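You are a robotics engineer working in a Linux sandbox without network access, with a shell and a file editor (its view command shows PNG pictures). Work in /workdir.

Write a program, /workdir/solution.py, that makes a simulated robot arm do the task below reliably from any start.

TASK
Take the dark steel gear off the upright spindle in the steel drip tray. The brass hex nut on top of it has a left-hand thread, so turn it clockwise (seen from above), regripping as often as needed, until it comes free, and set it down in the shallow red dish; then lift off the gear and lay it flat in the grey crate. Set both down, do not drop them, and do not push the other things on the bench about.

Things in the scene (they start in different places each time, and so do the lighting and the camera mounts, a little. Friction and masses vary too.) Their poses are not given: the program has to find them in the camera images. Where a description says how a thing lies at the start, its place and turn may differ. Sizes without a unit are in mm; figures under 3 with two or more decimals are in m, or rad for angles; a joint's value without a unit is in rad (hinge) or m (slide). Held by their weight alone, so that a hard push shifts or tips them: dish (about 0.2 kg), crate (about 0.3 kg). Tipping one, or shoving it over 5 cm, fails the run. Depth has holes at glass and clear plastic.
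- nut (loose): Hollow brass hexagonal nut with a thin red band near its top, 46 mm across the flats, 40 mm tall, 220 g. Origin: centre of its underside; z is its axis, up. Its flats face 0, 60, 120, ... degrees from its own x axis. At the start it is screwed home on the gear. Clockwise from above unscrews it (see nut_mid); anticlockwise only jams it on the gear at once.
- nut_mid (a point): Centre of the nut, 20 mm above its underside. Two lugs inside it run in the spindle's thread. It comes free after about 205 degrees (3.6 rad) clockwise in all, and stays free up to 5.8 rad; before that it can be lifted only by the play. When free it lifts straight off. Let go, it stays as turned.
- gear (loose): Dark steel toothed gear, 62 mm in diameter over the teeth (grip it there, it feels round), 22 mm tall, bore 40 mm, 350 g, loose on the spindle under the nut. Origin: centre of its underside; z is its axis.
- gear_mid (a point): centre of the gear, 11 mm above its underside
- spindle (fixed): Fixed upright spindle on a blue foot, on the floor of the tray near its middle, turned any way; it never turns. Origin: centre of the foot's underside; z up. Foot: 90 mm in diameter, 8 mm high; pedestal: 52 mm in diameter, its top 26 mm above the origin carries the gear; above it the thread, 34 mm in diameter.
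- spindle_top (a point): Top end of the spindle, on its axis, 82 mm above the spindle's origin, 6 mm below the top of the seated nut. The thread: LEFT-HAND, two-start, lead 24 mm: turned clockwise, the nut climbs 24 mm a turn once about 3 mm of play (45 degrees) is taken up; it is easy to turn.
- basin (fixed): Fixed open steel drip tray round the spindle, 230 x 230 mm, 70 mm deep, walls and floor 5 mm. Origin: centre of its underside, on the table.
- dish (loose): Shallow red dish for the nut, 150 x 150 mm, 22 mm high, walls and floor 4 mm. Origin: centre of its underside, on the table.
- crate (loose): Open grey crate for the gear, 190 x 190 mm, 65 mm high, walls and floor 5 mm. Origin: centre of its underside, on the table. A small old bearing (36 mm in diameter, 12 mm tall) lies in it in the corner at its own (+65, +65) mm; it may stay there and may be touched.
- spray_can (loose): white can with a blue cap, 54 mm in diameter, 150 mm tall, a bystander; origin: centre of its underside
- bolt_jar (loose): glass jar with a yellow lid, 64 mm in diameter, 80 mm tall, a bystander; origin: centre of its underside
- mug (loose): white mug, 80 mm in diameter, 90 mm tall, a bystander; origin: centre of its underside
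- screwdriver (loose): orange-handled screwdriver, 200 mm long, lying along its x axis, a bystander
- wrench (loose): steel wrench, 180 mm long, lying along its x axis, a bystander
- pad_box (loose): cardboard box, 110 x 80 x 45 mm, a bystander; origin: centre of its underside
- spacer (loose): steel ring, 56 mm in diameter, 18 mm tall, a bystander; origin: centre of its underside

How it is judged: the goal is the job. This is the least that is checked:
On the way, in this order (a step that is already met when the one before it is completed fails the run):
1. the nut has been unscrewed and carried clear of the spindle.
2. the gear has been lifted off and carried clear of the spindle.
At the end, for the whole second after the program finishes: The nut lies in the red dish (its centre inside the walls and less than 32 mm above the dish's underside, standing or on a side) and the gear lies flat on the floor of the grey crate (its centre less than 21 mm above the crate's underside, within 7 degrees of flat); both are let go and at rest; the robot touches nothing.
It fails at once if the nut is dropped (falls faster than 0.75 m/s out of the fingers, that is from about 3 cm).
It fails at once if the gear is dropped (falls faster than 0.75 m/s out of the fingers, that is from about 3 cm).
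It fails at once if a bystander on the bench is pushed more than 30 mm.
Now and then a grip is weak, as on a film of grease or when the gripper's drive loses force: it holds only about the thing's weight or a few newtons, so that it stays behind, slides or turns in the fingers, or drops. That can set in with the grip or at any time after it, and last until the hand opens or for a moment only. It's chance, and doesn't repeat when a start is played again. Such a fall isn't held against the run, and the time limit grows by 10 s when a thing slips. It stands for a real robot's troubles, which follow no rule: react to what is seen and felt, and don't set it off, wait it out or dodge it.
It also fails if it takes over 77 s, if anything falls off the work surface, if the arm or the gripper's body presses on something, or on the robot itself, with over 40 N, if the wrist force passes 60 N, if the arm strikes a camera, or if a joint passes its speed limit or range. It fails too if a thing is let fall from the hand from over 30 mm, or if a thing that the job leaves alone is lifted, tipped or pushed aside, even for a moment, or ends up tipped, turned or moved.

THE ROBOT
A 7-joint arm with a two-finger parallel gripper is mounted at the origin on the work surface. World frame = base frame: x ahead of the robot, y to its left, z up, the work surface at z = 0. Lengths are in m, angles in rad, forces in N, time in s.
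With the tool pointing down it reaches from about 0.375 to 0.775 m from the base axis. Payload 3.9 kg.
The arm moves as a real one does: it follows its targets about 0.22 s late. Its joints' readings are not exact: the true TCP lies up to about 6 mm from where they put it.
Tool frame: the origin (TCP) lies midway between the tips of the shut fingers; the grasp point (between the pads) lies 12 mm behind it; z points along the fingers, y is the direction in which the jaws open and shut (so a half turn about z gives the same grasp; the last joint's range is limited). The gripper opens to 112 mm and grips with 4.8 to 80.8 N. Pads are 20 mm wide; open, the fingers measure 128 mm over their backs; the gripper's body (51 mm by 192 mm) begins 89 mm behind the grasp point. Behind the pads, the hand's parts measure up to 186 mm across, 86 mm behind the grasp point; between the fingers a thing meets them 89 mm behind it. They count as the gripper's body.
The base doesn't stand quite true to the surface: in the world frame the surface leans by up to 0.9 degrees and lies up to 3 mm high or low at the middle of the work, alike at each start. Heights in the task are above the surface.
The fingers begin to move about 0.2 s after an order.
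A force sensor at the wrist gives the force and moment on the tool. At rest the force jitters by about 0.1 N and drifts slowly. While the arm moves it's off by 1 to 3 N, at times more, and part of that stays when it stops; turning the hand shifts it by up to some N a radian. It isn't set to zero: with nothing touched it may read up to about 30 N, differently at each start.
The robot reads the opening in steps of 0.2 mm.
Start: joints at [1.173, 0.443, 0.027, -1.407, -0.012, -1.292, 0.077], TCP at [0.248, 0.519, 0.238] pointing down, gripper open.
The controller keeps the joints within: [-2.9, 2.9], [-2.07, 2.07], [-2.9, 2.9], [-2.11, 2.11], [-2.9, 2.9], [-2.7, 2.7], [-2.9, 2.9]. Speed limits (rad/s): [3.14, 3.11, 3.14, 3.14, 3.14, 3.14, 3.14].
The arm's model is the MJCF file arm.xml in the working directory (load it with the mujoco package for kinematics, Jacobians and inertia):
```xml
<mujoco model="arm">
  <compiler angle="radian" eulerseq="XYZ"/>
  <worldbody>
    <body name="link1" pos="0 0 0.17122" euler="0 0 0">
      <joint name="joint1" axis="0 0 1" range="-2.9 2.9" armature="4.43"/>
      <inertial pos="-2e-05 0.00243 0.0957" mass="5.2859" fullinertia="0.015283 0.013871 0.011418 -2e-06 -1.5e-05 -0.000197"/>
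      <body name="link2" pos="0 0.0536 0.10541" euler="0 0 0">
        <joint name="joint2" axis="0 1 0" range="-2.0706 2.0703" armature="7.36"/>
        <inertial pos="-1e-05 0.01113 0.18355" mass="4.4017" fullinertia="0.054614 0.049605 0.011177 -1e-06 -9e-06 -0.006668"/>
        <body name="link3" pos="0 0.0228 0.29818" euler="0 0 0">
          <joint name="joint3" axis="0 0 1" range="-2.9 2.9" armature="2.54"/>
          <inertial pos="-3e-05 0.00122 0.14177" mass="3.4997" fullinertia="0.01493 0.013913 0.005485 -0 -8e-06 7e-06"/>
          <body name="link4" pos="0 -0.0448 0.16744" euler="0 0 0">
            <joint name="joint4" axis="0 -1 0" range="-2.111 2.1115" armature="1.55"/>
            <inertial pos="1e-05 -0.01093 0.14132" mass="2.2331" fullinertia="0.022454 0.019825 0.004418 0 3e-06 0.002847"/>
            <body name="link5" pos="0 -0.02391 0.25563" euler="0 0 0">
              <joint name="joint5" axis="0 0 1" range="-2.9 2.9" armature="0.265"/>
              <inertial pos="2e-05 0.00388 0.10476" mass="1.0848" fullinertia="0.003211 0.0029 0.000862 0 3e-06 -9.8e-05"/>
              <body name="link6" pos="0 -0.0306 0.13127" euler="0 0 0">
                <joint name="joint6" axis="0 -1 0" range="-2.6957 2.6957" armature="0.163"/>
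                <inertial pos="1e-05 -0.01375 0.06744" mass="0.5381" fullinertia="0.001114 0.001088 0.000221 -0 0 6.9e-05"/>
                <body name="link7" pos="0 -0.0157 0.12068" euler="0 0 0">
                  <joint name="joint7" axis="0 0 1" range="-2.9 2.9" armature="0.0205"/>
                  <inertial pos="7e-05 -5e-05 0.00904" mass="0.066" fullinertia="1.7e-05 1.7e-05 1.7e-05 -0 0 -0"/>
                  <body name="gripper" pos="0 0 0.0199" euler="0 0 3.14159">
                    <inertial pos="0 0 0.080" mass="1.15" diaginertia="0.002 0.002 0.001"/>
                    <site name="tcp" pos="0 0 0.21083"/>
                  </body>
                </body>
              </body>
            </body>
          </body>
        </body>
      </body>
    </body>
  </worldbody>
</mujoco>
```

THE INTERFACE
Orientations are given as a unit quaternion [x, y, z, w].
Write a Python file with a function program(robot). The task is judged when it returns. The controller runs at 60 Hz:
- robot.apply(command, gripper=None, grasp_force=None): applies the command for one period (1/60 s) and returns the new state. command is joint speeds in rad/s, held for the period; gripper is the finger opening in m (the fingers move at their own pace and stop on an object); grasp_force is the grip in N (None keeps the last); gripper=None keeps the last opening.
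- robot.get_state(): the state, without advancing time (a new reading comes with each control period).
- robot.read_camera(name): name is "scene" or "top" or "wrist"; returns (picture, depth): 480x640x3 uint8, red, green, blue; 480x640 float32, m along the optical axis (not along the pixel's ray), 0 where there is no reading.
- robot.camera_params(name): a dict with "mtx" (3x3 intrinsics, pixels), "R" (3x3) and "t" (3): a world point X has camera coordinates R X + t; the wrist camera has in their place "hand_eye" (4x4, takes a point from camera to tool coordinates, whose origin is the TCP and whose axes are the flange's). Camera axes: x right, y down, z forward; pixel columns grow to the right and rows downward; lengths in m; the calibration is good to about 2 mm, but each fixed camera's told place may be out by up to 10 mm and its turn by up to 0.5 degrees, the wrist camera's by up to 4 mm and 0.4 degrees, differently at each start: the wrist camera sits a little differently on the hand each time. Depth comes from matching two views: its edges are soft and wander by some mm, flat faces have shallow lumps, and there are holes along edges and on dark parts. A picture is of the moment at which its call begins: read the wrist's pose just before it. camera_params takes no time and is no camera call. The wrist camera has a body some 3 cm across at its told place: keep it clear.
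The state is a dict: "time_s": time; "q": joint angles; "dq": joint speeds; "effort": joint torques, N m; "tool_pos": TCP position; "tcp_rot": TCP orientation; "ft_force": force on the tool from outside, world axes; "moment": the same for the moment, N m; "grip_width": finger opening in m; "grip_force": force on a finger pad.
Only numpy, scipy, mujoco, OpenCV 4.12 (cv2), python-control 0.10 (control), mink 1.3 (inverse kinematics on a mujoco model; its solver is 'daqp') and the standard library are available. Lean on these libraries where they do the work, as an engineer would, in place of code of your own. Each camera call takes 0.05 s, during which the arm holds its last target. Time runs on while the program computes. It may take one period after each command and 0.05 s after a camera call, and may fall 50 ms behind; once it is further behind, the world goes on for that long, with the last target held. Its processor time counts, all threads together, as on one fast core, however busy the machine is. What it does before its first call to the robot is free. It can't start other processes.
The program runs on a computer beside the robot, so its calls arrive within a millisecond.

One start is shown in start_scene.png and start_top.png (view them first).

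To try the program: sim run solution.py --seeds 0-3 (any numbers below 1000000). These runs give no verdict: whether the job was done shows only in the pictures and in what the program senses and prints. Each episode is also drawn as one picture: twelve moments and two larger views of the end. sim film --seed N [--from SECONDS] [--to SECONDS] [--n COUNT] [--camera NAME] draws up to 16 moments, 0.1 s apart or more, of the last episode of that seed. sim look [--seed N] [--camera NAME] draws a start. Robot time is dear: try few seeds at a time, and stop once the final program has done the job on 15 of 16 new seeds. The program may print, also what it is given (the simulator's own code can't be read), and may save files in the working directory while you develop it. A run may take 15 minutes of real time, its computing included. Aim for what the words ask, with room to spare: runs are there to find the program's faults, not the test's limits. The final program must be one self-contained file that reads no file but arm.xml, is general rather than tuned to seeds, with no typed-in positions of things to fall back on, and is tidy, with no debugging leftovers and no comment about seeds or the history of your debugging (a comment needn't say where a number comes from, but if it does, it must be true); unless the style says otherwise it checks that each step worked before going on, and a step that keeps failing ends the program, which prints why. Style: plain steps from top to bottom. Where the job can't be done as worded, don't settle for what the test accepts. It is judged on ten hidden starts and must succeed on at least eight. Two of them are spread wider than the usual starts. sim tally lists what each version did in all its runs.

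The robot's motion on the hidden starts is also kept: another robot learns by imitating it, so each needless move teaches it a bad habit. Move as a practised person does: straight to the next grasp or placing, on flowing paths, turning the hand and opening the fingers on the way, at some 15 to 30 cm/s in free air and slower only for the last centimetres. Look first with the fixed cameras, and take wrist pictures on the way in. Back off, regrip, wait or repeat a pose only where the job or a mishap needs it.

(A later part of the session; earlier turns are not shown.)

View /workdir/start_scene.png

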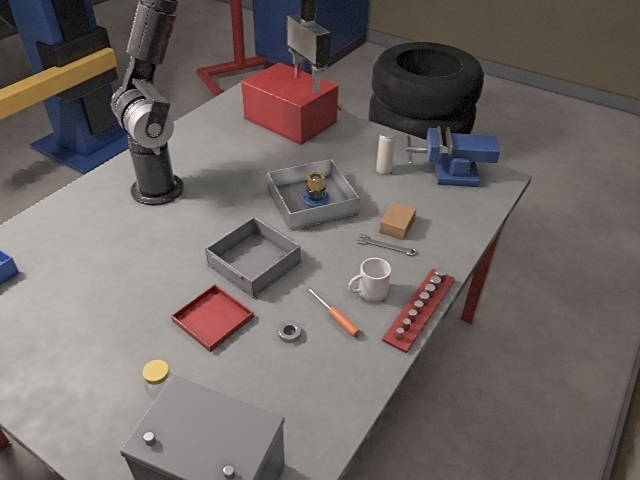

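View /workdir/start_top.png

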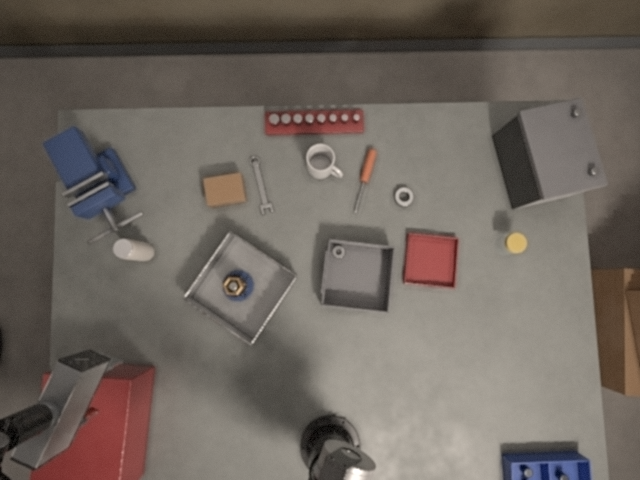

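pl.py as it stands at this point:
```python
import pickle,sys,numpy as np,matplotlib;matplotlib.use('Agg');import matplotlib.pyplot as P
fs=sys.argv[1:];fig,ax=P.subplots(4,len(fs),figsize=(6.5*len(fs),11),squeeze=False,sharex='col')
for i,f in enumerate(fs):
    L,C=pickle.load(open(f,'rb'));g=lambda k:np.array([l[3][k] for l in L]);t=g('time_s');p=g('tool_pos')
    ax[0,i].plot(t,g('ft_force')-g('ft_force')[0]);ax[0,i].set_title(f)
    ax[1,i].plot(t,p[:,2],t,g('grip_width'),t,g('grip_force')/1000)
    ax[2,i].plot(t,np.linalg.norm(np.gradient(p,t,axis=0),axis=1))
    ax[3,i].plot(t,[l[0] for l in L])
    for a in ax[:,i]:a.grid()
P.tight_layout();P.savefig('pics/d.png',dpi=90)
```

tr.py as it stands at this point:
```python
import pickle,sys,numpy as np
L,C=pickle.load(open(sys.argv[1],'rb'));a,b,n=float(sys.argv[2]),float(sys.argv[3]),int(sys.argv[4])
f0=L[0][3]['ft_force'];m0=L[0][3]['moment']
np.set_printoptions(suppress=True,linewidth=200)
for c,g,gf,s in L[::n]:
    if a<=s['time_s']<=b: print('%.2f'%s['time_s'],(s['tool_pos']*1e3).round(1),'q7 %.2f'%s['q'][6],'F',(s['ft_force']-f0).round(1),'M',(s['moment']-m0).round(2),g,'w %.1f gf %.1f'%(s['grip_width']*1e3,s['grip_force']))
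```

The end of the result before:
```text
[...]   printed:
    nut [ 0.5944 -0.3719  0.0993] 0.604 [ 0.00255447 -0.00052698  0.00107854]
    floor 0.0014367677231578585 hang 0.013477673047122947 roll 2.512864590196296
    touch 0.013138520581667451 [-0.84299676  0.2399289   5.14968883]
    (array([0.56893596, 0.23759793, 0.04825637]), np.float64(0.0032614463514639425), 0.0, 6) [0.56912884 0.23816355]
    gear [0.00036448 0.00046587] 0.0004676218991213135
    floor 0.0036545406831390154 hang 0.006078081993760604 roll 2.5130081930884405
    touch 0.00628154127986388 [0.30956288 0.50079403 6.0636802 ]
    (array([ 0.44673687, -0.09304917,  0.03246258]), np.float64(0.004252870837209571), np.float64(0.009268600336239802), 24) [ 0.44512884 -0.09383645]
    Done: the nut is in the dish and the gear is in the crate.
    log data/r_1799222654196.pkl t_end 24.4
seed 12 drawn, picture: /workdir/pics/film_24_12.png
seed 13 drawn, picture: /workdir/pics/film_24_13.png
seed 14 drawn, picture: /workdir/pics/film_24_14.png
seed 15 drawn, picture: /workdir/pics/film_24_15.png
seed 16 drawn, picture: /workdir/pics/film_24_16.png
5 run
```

```bash
cd /workdir; python pl.py data/r_1799222627564.pkl data/r_1799222640208.pkl data/r_1799222654196.pkl;python tr.py data/r_1799222640208.pkl 14.2 15.6 3; python tr.py data/r_1799222627564.pkl 17.5 18.7 3
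```

View /workdir/pics/d.png

```text
14.21 [527.1  41.2  43.1] q7 2.16 F [-0.4 -1.  -0.1] M [-0.33 -0.06 -0.2 ] 0.044 w 83.9 gf 0.0
14.26 [527.2  41.3  42.5] q7 2.16 F [-0.2 -0.7  0. ] M [-0.33 -0.07 -0.2 ] 0.044 w 82.7 gf 0.0
14.31 [527.4  41.4  42.2] q7 2.16 F [-0.2 -0.9  0.2] M [-0.33 -0.07 -0.2 ] 0.044 w 78.2 gf 0.0
14.36 [527.4  41.4  42. ] q7 2.16 F [-0.2 -0.7  0.1] M [-0.33 -0.07 -0.19] 0.044 w 72.5 gf 0.0
14.41 [527.4  41.4  41.8] q7 2.16 F [-0.2 -0.8  0.1] M [-0.34 -0.06 -0.19] 0.044 w 66.5 gf 0.0
14.46 [527.2  41.5  41.7] q7 2.16 F [-2.5  1.4  6.3] M [ 0.24  0.55 -0.16] 0.044 w 62.0 gf 22.0
14.51 [527.2  41.5  41.7] q7 2.16 F [-2.   2.3  5.5] M [ 0.39  0.5  -0.16] 0.044 w 62.0 gf 22.0
14.56 [527.2  41.5  41.7] q7 2.16 F [-1.8  2.5  4.5] M [ 0.44  0.41 -0.17] 0.044 w 62.0 gf 22.0
14.61 [527.2  41.4  41.7] q7 2.16 F [-1.5  2.8  3.8] M [ 0.54  0.34 -0.22] 0.044 w 62.0 gf 22.0
14.66 [527.2  41.1  41.7] q7 2.16 F [-0.5 -1.4 -0.2] M [-0.37 -0.03 -0.11] 0.044 w 61.8 gf 14.1
14.71 [527.2  40.6  41.8] q7 2.16 F [-0.8 -1.1 -0. ] M [-0.4  -0.05 -0.19] 0.044 w 60.3 gf 12.1
14.76 [527.1  40.5  41.8] q7 2.16 F [-1.   0.3 -0.9] M [-0.09  0.04 -0.17] 0.044 w 60.3 gf 11.3
14.81 [527.1  40.4  42.3] q7 2.16 F [ 0.6 -1.1 -1.4] M [-0.44 -0.26 -0.15] 0.044 w 60.3 gf 11.2
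14.86 [527.1  40.4  43.8] q7 2.16 F [ 0.3 -1.3 -1.4] M [-0.39 -0.19 -0.16] 0.044 w 60.3 gf 11.2
14.91 [527.1  40.4  45.9] q7 2.16 F [-0.1 -0.9 -1.5] M [-0.35 -0.12 -0.17] 0.044 w 60.3 gf 11.2
14.96 [527.1  40.4  48.7] q7 2.16 F [ 0.3 -0.9 -1.4] M [-0.33 -0.06 -0.17] 0.044 w 60.3 gf 11.2
15.01 [527.1  40.4  52.1] q7 2.16 F [-0.3 -0.4 -1.1] M [-0.3  -0.01 -0.18] 0.044 w 60.3 gf 11.2
15.06 [527.4  40.4  56.2] q7 2.16 F [-3.  -2.4  5.7] M [-1.   -0.69 -0.24] 0.044 w 56.8 gf 6.5
15.11 [527.8  40.5  60.9] q7 2.16 F [ 0.6 -0.8  0.4] M [-0.34 -0.09 -0.19] 0.084 w 48.6 gf 0.0
15.16 [527.7  40.5  65.8] q7 2.16 F [ 0.  -0.2  0. ] M [-0.31 -0.06 -0.19] 0.084 w 45.6 gf 0.0
15.21 [527.9  40.5  70.3] q7 2.16 F [ 0.  -0.7  0.1] M [-0.31 -0.06 -0.18] 0.084 w 44.6 gf 0.0
15.26 [528.1  40.5  73.9] q7 2.16 F [-0.2 -0.5  0.2] M [-0.32 -0.07 -0.2 ] 0.084 w 44.1 gf 0.0
15.31 [528.   40.5  76.8] q7 2.16 F [-0.  -0.8  0.4] M [-0.33 -0.07 -0.19] 0.084 w 45.6 gf 0.0
15.36 [527.7  40.4  79.4] q7 2.16 F [-0.1 -0.8 -0.2] M [-0.34 -0.06 -0.19] 0.084 w 50.0 gf 0.0
15.41 [527.3  40.4  82.3] q7 2.16 F [-0.1 -0.7  0.2] M [-0.33 -0.05 -0.19] 0.084 w 55.8 gf 0.0
15.46 [527.   40.3  86.3] q7 2.16 F [-0.2 -0.5 -0.1] M [-0.33 -0.06 -0.18] 0.084 w 61.8 gf 0.0
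15.51 [526.9  40.3  91.3] q7 2.16 F [-0.5 -0.2 -0.6] M [-0.34 -0.06 -0.19] 0.084 w 68.0 gf 0.0
15.56 [527.   40.3  97.5] q7 2.16 F [-0.7 -0.9 -0.2] M [-0.32 -0.06 -0.19] 0.084 w 74.2 gf 0.0
17.52 [ 467.1 -186.3   43.7] q7 2.34 F [0.2 0.1 0.4] M [0.24 0.14 0.82] 0.044 w 74.5 gf 0.0
17.57 [ 467.1 -186.3   43.5] q7 2.34 F [0.3 0.2 0.3] M [0.24 0.14 0.82] 0.044 w 68.5 gf 0.0
17.62 [ 467.  -186.3   43.4] q7 2.34 F [-1.6  1.9  3. ] M [0.48 0.33 0.83] 0.044 w 62.5 gf 17.7
17.67 [ 467.  -186.3   43.4] q7 2.34 F [-0.4  1.   4.4] M [0.46 0.3  0.86] 0.044 w 62.2 gf 22.0
17.72 [ 467.  -186.3   43.4] q7 2.34 F [-0.5  1.   4.5] M [0.48 0.29 0.87] 0.044 w 62.2 gf 22.0
17.77 [ 467.  -186.3   43.4] q7 2.34 F [-0.3  1.1  4.6] M [0.46 0.29 0.86] 0.044 w 62.2 gf 22.0
17.82 [ 467.  -186.3   43.4] q7 2.34 F [-0.5  1.1  4.6] M [0.47 0.29 0.85] 0.044 w 62.2 gf 22.0
17.87 [ 467.  -186.3   43.4] q7 2.34 F [-0.4  1.   4.5] M [0.48 0.29 0.86] 0.044 w 62.2 gf 22.0
17.92 [ 467.  -186.3   43.4] q7 2.34 F [ 0.7  0.  -2.9] M [0.23 0.05 0.83] 0.044 w 62.2 gf 22.0
17.97 [ 466.6 -186.1   43.8] q7 2.34 F [ 0.9 -0.1 -3.5] M [0.21 0.09 0.82] 0.044 w 62.2 gf 22.0
18.02 [ 465.8 -185.9   44.9] q7 2.34 F [-0.1 -0.1 -4.3] M [0.25 0.19 0.81] 0.044 w 62.2 gf 22.0
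18.07 [ 465.8 -185.9   46.9] q7 2.34 F [-0.3  0.1 -4.4] M [0.24 0.16 0.82] 0.044 w 62.2 gf 22.0
18.12 [ 466.2 -186.    49.8] q7 2.34 F [ 0.1 -0.5 -4.4] M [0.24 0.12 0.82] 0.044 w 62.2 gf 22.0
18.17 [ 466.5 -186.1   53.3] q7 2.34 F [ 0.6 -0.2 -4.2] M [0.23 0.12 0.82] 0.044 w 62.2 gf 22.0
18.22 [ 466.8 -186.2   57.4] q7 2.34 F [ 0.6  0.5 -3.5] M [0.29 0.1  0.81] 0.044 w 62.2 gf 22.0
18.27 [ 466.8 -186.4   62. ] q7 2.34 F [ 0.7  0.1 -4.4] M [0.25 0.13 0.82] 0.044 w 62.2 gf 22.0
18.32 [ 466.9 -186.6   67. ] q7 2.34 F [ 0.5  0.1 -3.9] M [0.24 0.13 0.81] 0.044 w 62.2 gf 22.0
18.37 [ 466.9 -186.7   72.4] q7 2.34 F [ 0.6  0.3 -4.2] M [0.23 0.14 0.82] 0.044 w 62.2 gf 22.0
18.42 [ 467.  -186.7   78. ] q7 2.34 F [ 0.1  0.2 -4.1] M [0.23 0.13 0.81] 0.044 w 62.2 gf 22.0
18.47 [ 467.  -186.7   83.7] q7 2.34 F [ 0.3  0.3 -3.8] M [0.23 0.14 0.82] 0.044 w 62.2 gf 22.0
18.52 [ 467.1 -186.7   89.4] q7 2.34 F [ 0.4  0.  -4. ] M [0.25 0.13 0.81] 0.044 w 62.2 gf 22.0
18.57 [ 467.1 -186.7   95.2] q7 2.34 F [-0.2 -0.3 -3.3] M [0.24 0.13 0.81] 0.044 w 62.2 gf 22.0
18.62 [ 467.1 -186.7  100.9] q7 2.34 F [-0.2 -0.4 -3.7] M [0.25 0.14 0.81] 0.044 w 62.2 gf 22.0
18.67 [ 467.1 -186.7  106.3] q7 2.34 F [ 0.1  0.1 -3.9] M [0.24 0.15 0.81] 0.044 w 62.2 gf 22.0
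```

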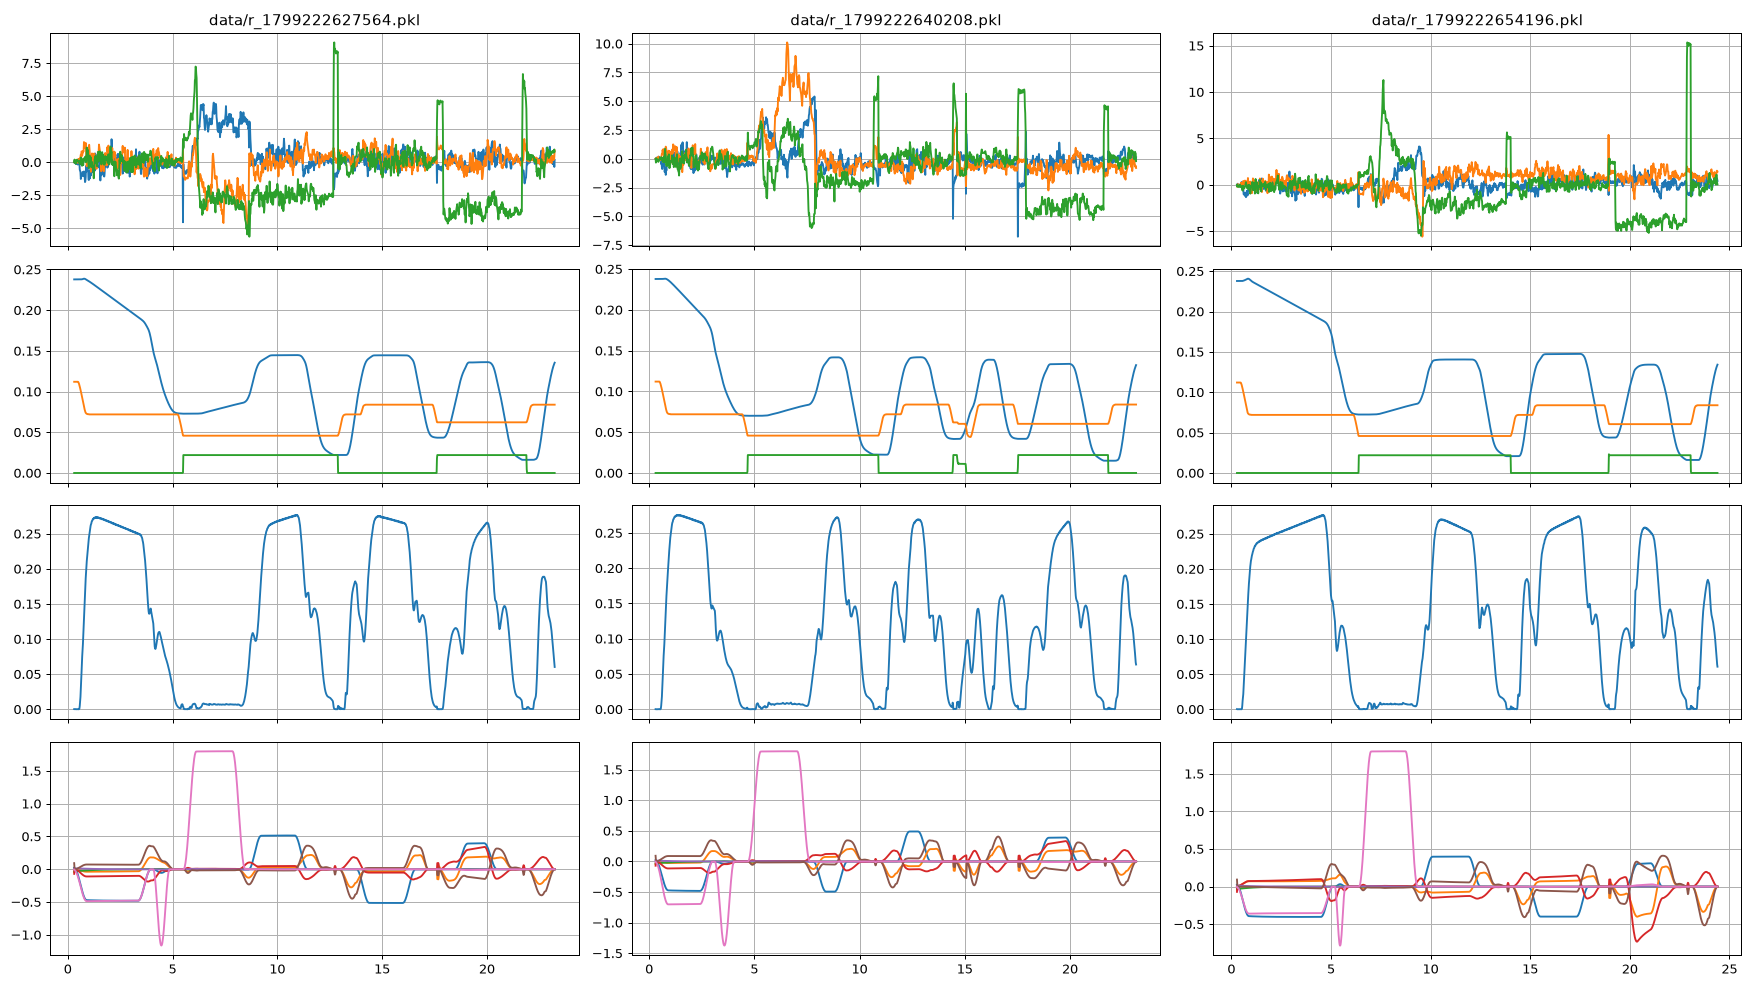

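```bash
cd /workdir; cat > har.py <<'E'

_sd=set_down;_done=set();_pitch=[0.0];_rpy=mink.SO3.from_rpy_radians
class _M:
    def __getattr__(s,k): return getattr(_mink,k)
class _S:
    from_rpy_radians=staticmethod(lambda r,p,y:_rpy(r,p+_pitch[0],y))
_mink=mink;mink=_M();mink.SO3=_S
def _tilt(arm,a):
    a0=_pitch[0]
    for i in range(120): _pitch[0]=a0+(a-a0)*progress(i/60,119/60);arm.tick()
def set_down(arm,bench,part,place):
    if part.name in _done or part.name not in MODE: return _sd(arm,bench,part,place)
    _done.add(part.name);m=MODE[part.name];sp=bench.spindle
    u=sp/np.linalg.norm(sp);v=np.array([-u[1],u[0]])
    def free():
        c=[r*np.array([np.cos(a),np.sin(a)]) for r in (.45,.5,.55,.6) for a in np.arange(-.9,.9,.05)]
        return max(c,key=lambda p:min(distance(bench.points,p).min(),distance(bench.places['dish'],p)-.08))
    w={'tray':sp+.074*u,'tray2':sp+.076*v,'crate':bench.places['crate']+[.02,-.05],'rim':bench.places['dish']+[-.068,0]}.get(m)
    if w is None:w=free()
    print('harness',m,w)
    if m.startswith('tray'):
        arm.run(arm.move(w,roll=np.pi/2 if m=='tray2' else 0.))
    elif m=='side': arm.run(arm.move(w,roll=0.));_tilt(arm,-1.05)
    else: arm.run(arm.move(w))
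    arm.run(arm.move(z=bench.level+.06)+.3);arm.tare()
    arm.run(arm.move(z=bench.level,speed=.015),until=lambda:arm.force[2]>4);arm.halt();let_go(arm,part);arm.run(.5)
    arm.run(arm.move(z=bench.level+.135))
    if m=='side':_tilt(arm,0)
    a=arm.goal[0]-np.sign(arm.goal[0])*AWAY;arm.run(arm.move(arm.goal[1]*np.array([np.cos(a),np.sin(a)])))
    raise Mishap('harness')
_loc=locate
def locate(p,v,b):
    s=_loc(p,v,b);print('  locate',p.name,round(v.eye[2],2),s and (s.centre.round(3),round(s.bottom-s.level,4),round(s.level,4),len(s.yaws),round(s.tilt,2)));return s
_run=Arm.run
def _r(self,duration=None,until=None,give=None):
    if give==[1,1,1] and MODE.get('turn'):
        _run(self,min(MODE['turn'].pop(0),duration),until,give);self.held=None;raise Mishap('harness turn')
    return _run(self,duration,until,give)
Arm.run=_r
E
cat > h.sh <<'E'
(cat solution.py; echo "MODE=$2;AWAY=$3"; cat har.py logtail.py) > dev_$1.py; sim run dev_$1.py --seeds $1 > out_$1.txt 2>&1
E
sh h.sh 20 "dict(nut='side',gear='table')" 0.15; sh h.sh 21 "dict(nut='crate',gear='tray',turn=[1.2])" 0.1;  sh h.sh 22 "dict(nut='tray2',gear='rim')" 0.45; cat out_2[012].txt
```

```text
seed 20: ran (56.69 s, 0.36 s of it while the program computed)
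  peaks (forces smoothed over 0.04 s; joint_speed as a share of its limit): {'wrist_N': 27.48, 'joint_speed': 0.74}
  printed:
    nut [ 0.4382 -0.0237  0.0977] 0.637 [ 0.00049461 -0.00098419  0.00080919]
    harness side [ 0.27972449 -0.35249711]
    At 20.9 s harness.
      locate nut 0.37 (array([ 0.289, -0.362,  0.046]), np.float64(0.0008), np.float64(0.0056), 6, 0.0)
      locate nut 0.36 (array([ 0.289, -0.363,  0.047]), np.float64(0.0007), np.float64(0.0059), 6, 0.0)
    floor 0.006015035466821458 hang 0.013410203287445629 roll 0.0016321030916230939
    touch 0.012693171117596123 [-0.65266857  0.68333997  3.52945246]
      locate nut 0.26 (array([ 0.511, -0.398,  0.051]), np.float64(0.005), np.float64(0.0063), 6, 0.0)
    (array([ 0.51098761, -0.39824843,  0.0512976 ]), np.float64(0.006260450950972163), 0.0, 6) [ 0.51114937 -0.39807478]
    gear [-0.00024031  0.00032605] 9.31697394634251e-05
    harness table [ 0.27972449 -0.35249711]
    At 43.8 s harness.
      locate gear 0.37 (array([ 0.279, -0.352,  0.029]), np.float64(0.0001), np.float64(0.0056), 24, np.float64(0.01))
      locate gear 0.36 (array([ 0.28 , -0.352,  0.029]), np.float64(0.0003), np.float64(0.0058), 24, np.float64(0.01))
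    floor 0.004188685570660836 hang 0.005382289753841953 roll -0.11468918194058908
    touch 0.005378396913409116 [-0.1169398   0.13980619  4.06411414]
      locate gear 0.26 (array([0.497, 0.248, 0.031]), np.float64(0.0049), np.float64(0.0037), 24, np.float64(0.01))
    (array([0.4968901 , 0.24817067, 0.03131513]), np.float64(0.003706695527897208), np.float64(0.014631996185840167), 24) [0.49914937 0.24992522]
    Done: the nut is in the dish and the gear is in the crate.
    log data/r_1799222732110.pkl t_end 55.27
seed 20 drawn, picture: /workdir/pics/film_25_20.png
1 run
seed 21: ran (57.44 s, 0.28 s of it while the program computed)
  peaks (forces smoothed over 0.04 s; joint_speed as a share of its limit): {'wrist_N': 22.64, 'joint_speed': 0.57}
  printed:
    nut [ 0.4431 -0.3014  0.1011] 0.076 [-0.0009314  -0.00125795 -0.00041329]
    At 7.2 s harness turn.
    nut [ 0.4431 -0.3015  0.1028] 0.939 [-0.0009314  -0.00125795 -0.00041329]
    harness crate [0.59048011 0.27651315]
    At 23.0 s harness.
      locate nut 0.38 (array([0.591, 0.277, 0.049]), np.float64(0.0052), np.float64(0.0035), 6, 0.0)
      locate nut 0.37 (array([0.591, 0.277, 0.049]), np.float64(0.0056), np.float64(0.0034), 6, 0.0)
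    floor 0.0006535616399338112 hang 0.013308774949989319 roll 1.9422281285969465
    touch 0.013090354201499808 [-1.21286492  1.2854243   7.10752333]
      locate nut 0.27 (array([ 0.475, -0.017,  0.049]), np.float64(0.005), np.float64(0.0044), 6, 0.0)
    (array([ 0.47512385, -0.01688409,  0.04943305]), np.float64(0.004394337696059847), 0.0, 6) [ 0.47448011 -0.01748685]
    gear [-7.18816807e-04  5.42136676e-05] -0.001455177591549478
    harness tray [ 0.50431862 -0.34297528]
    At 45.0 s harness.
      locate gear 0.38 (array([ 0.506, -0.344,  0.04 ]), np.float64(0.0089), np.float64(0.0058), 24, np.float64(0.11))
      locate gear 0.37 (array([ 0.505, -0.344,  0.039]), np.float64(0.0082), np.float64(0.0062), 24, np.float64(0.1))
    floor 0.0008795432644506801 hang 0.00278437757321999 roll -0.07535598763983486
    touch 0.007834591332571333 [-0.35752477 -0.63181251  3.18342945]
      locate gear 0.27 (array([0.571, 0.327, 0.032]), np.float64(0.0049), np.float64(0.0039), 24, np.float64(0.01))
    (array([0.57058752, 0.32685727, 0.03152912]), np.float64(0.003923432303443941), np.float64(0.012164061769989847), 24) [0.57048011 0.32651315]
    Done: the nut is in the dish and the gear is in the crate.
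    log data/r_1799222784113.pkl t_end 56.02
seed 21 drawn, picture: /workdir/pics/film_26_21.png
1 run
seed 22: ran (22.25 s, 0.27 s of it while the program computed)
  peaks (forces smoothed over 0.04 s; joint_speed as a share of its limit): {'wrist_N': 17.46, 'joint_speed': 0.57}
  printed:
    nut [ 0.4168 -0.2974  0.101 ] 0.54 [ 0.00201812 -0.00150526 -0.00245778]
    harness tray2 [ 0.460937   -0.23549985]
    At 17.6 s harness.
      locate nut 0.38 None
      locate nut 1.22 None
      locate nut 1.22 None
      locate nut 0.43 None
    Stopped: the nut is nowhere to be seen.
    log data/r_1799222805031.pkl t_end 20.9
seed 22 drawn, picture: /workdir/pics/film_27_22.png
1 run
```

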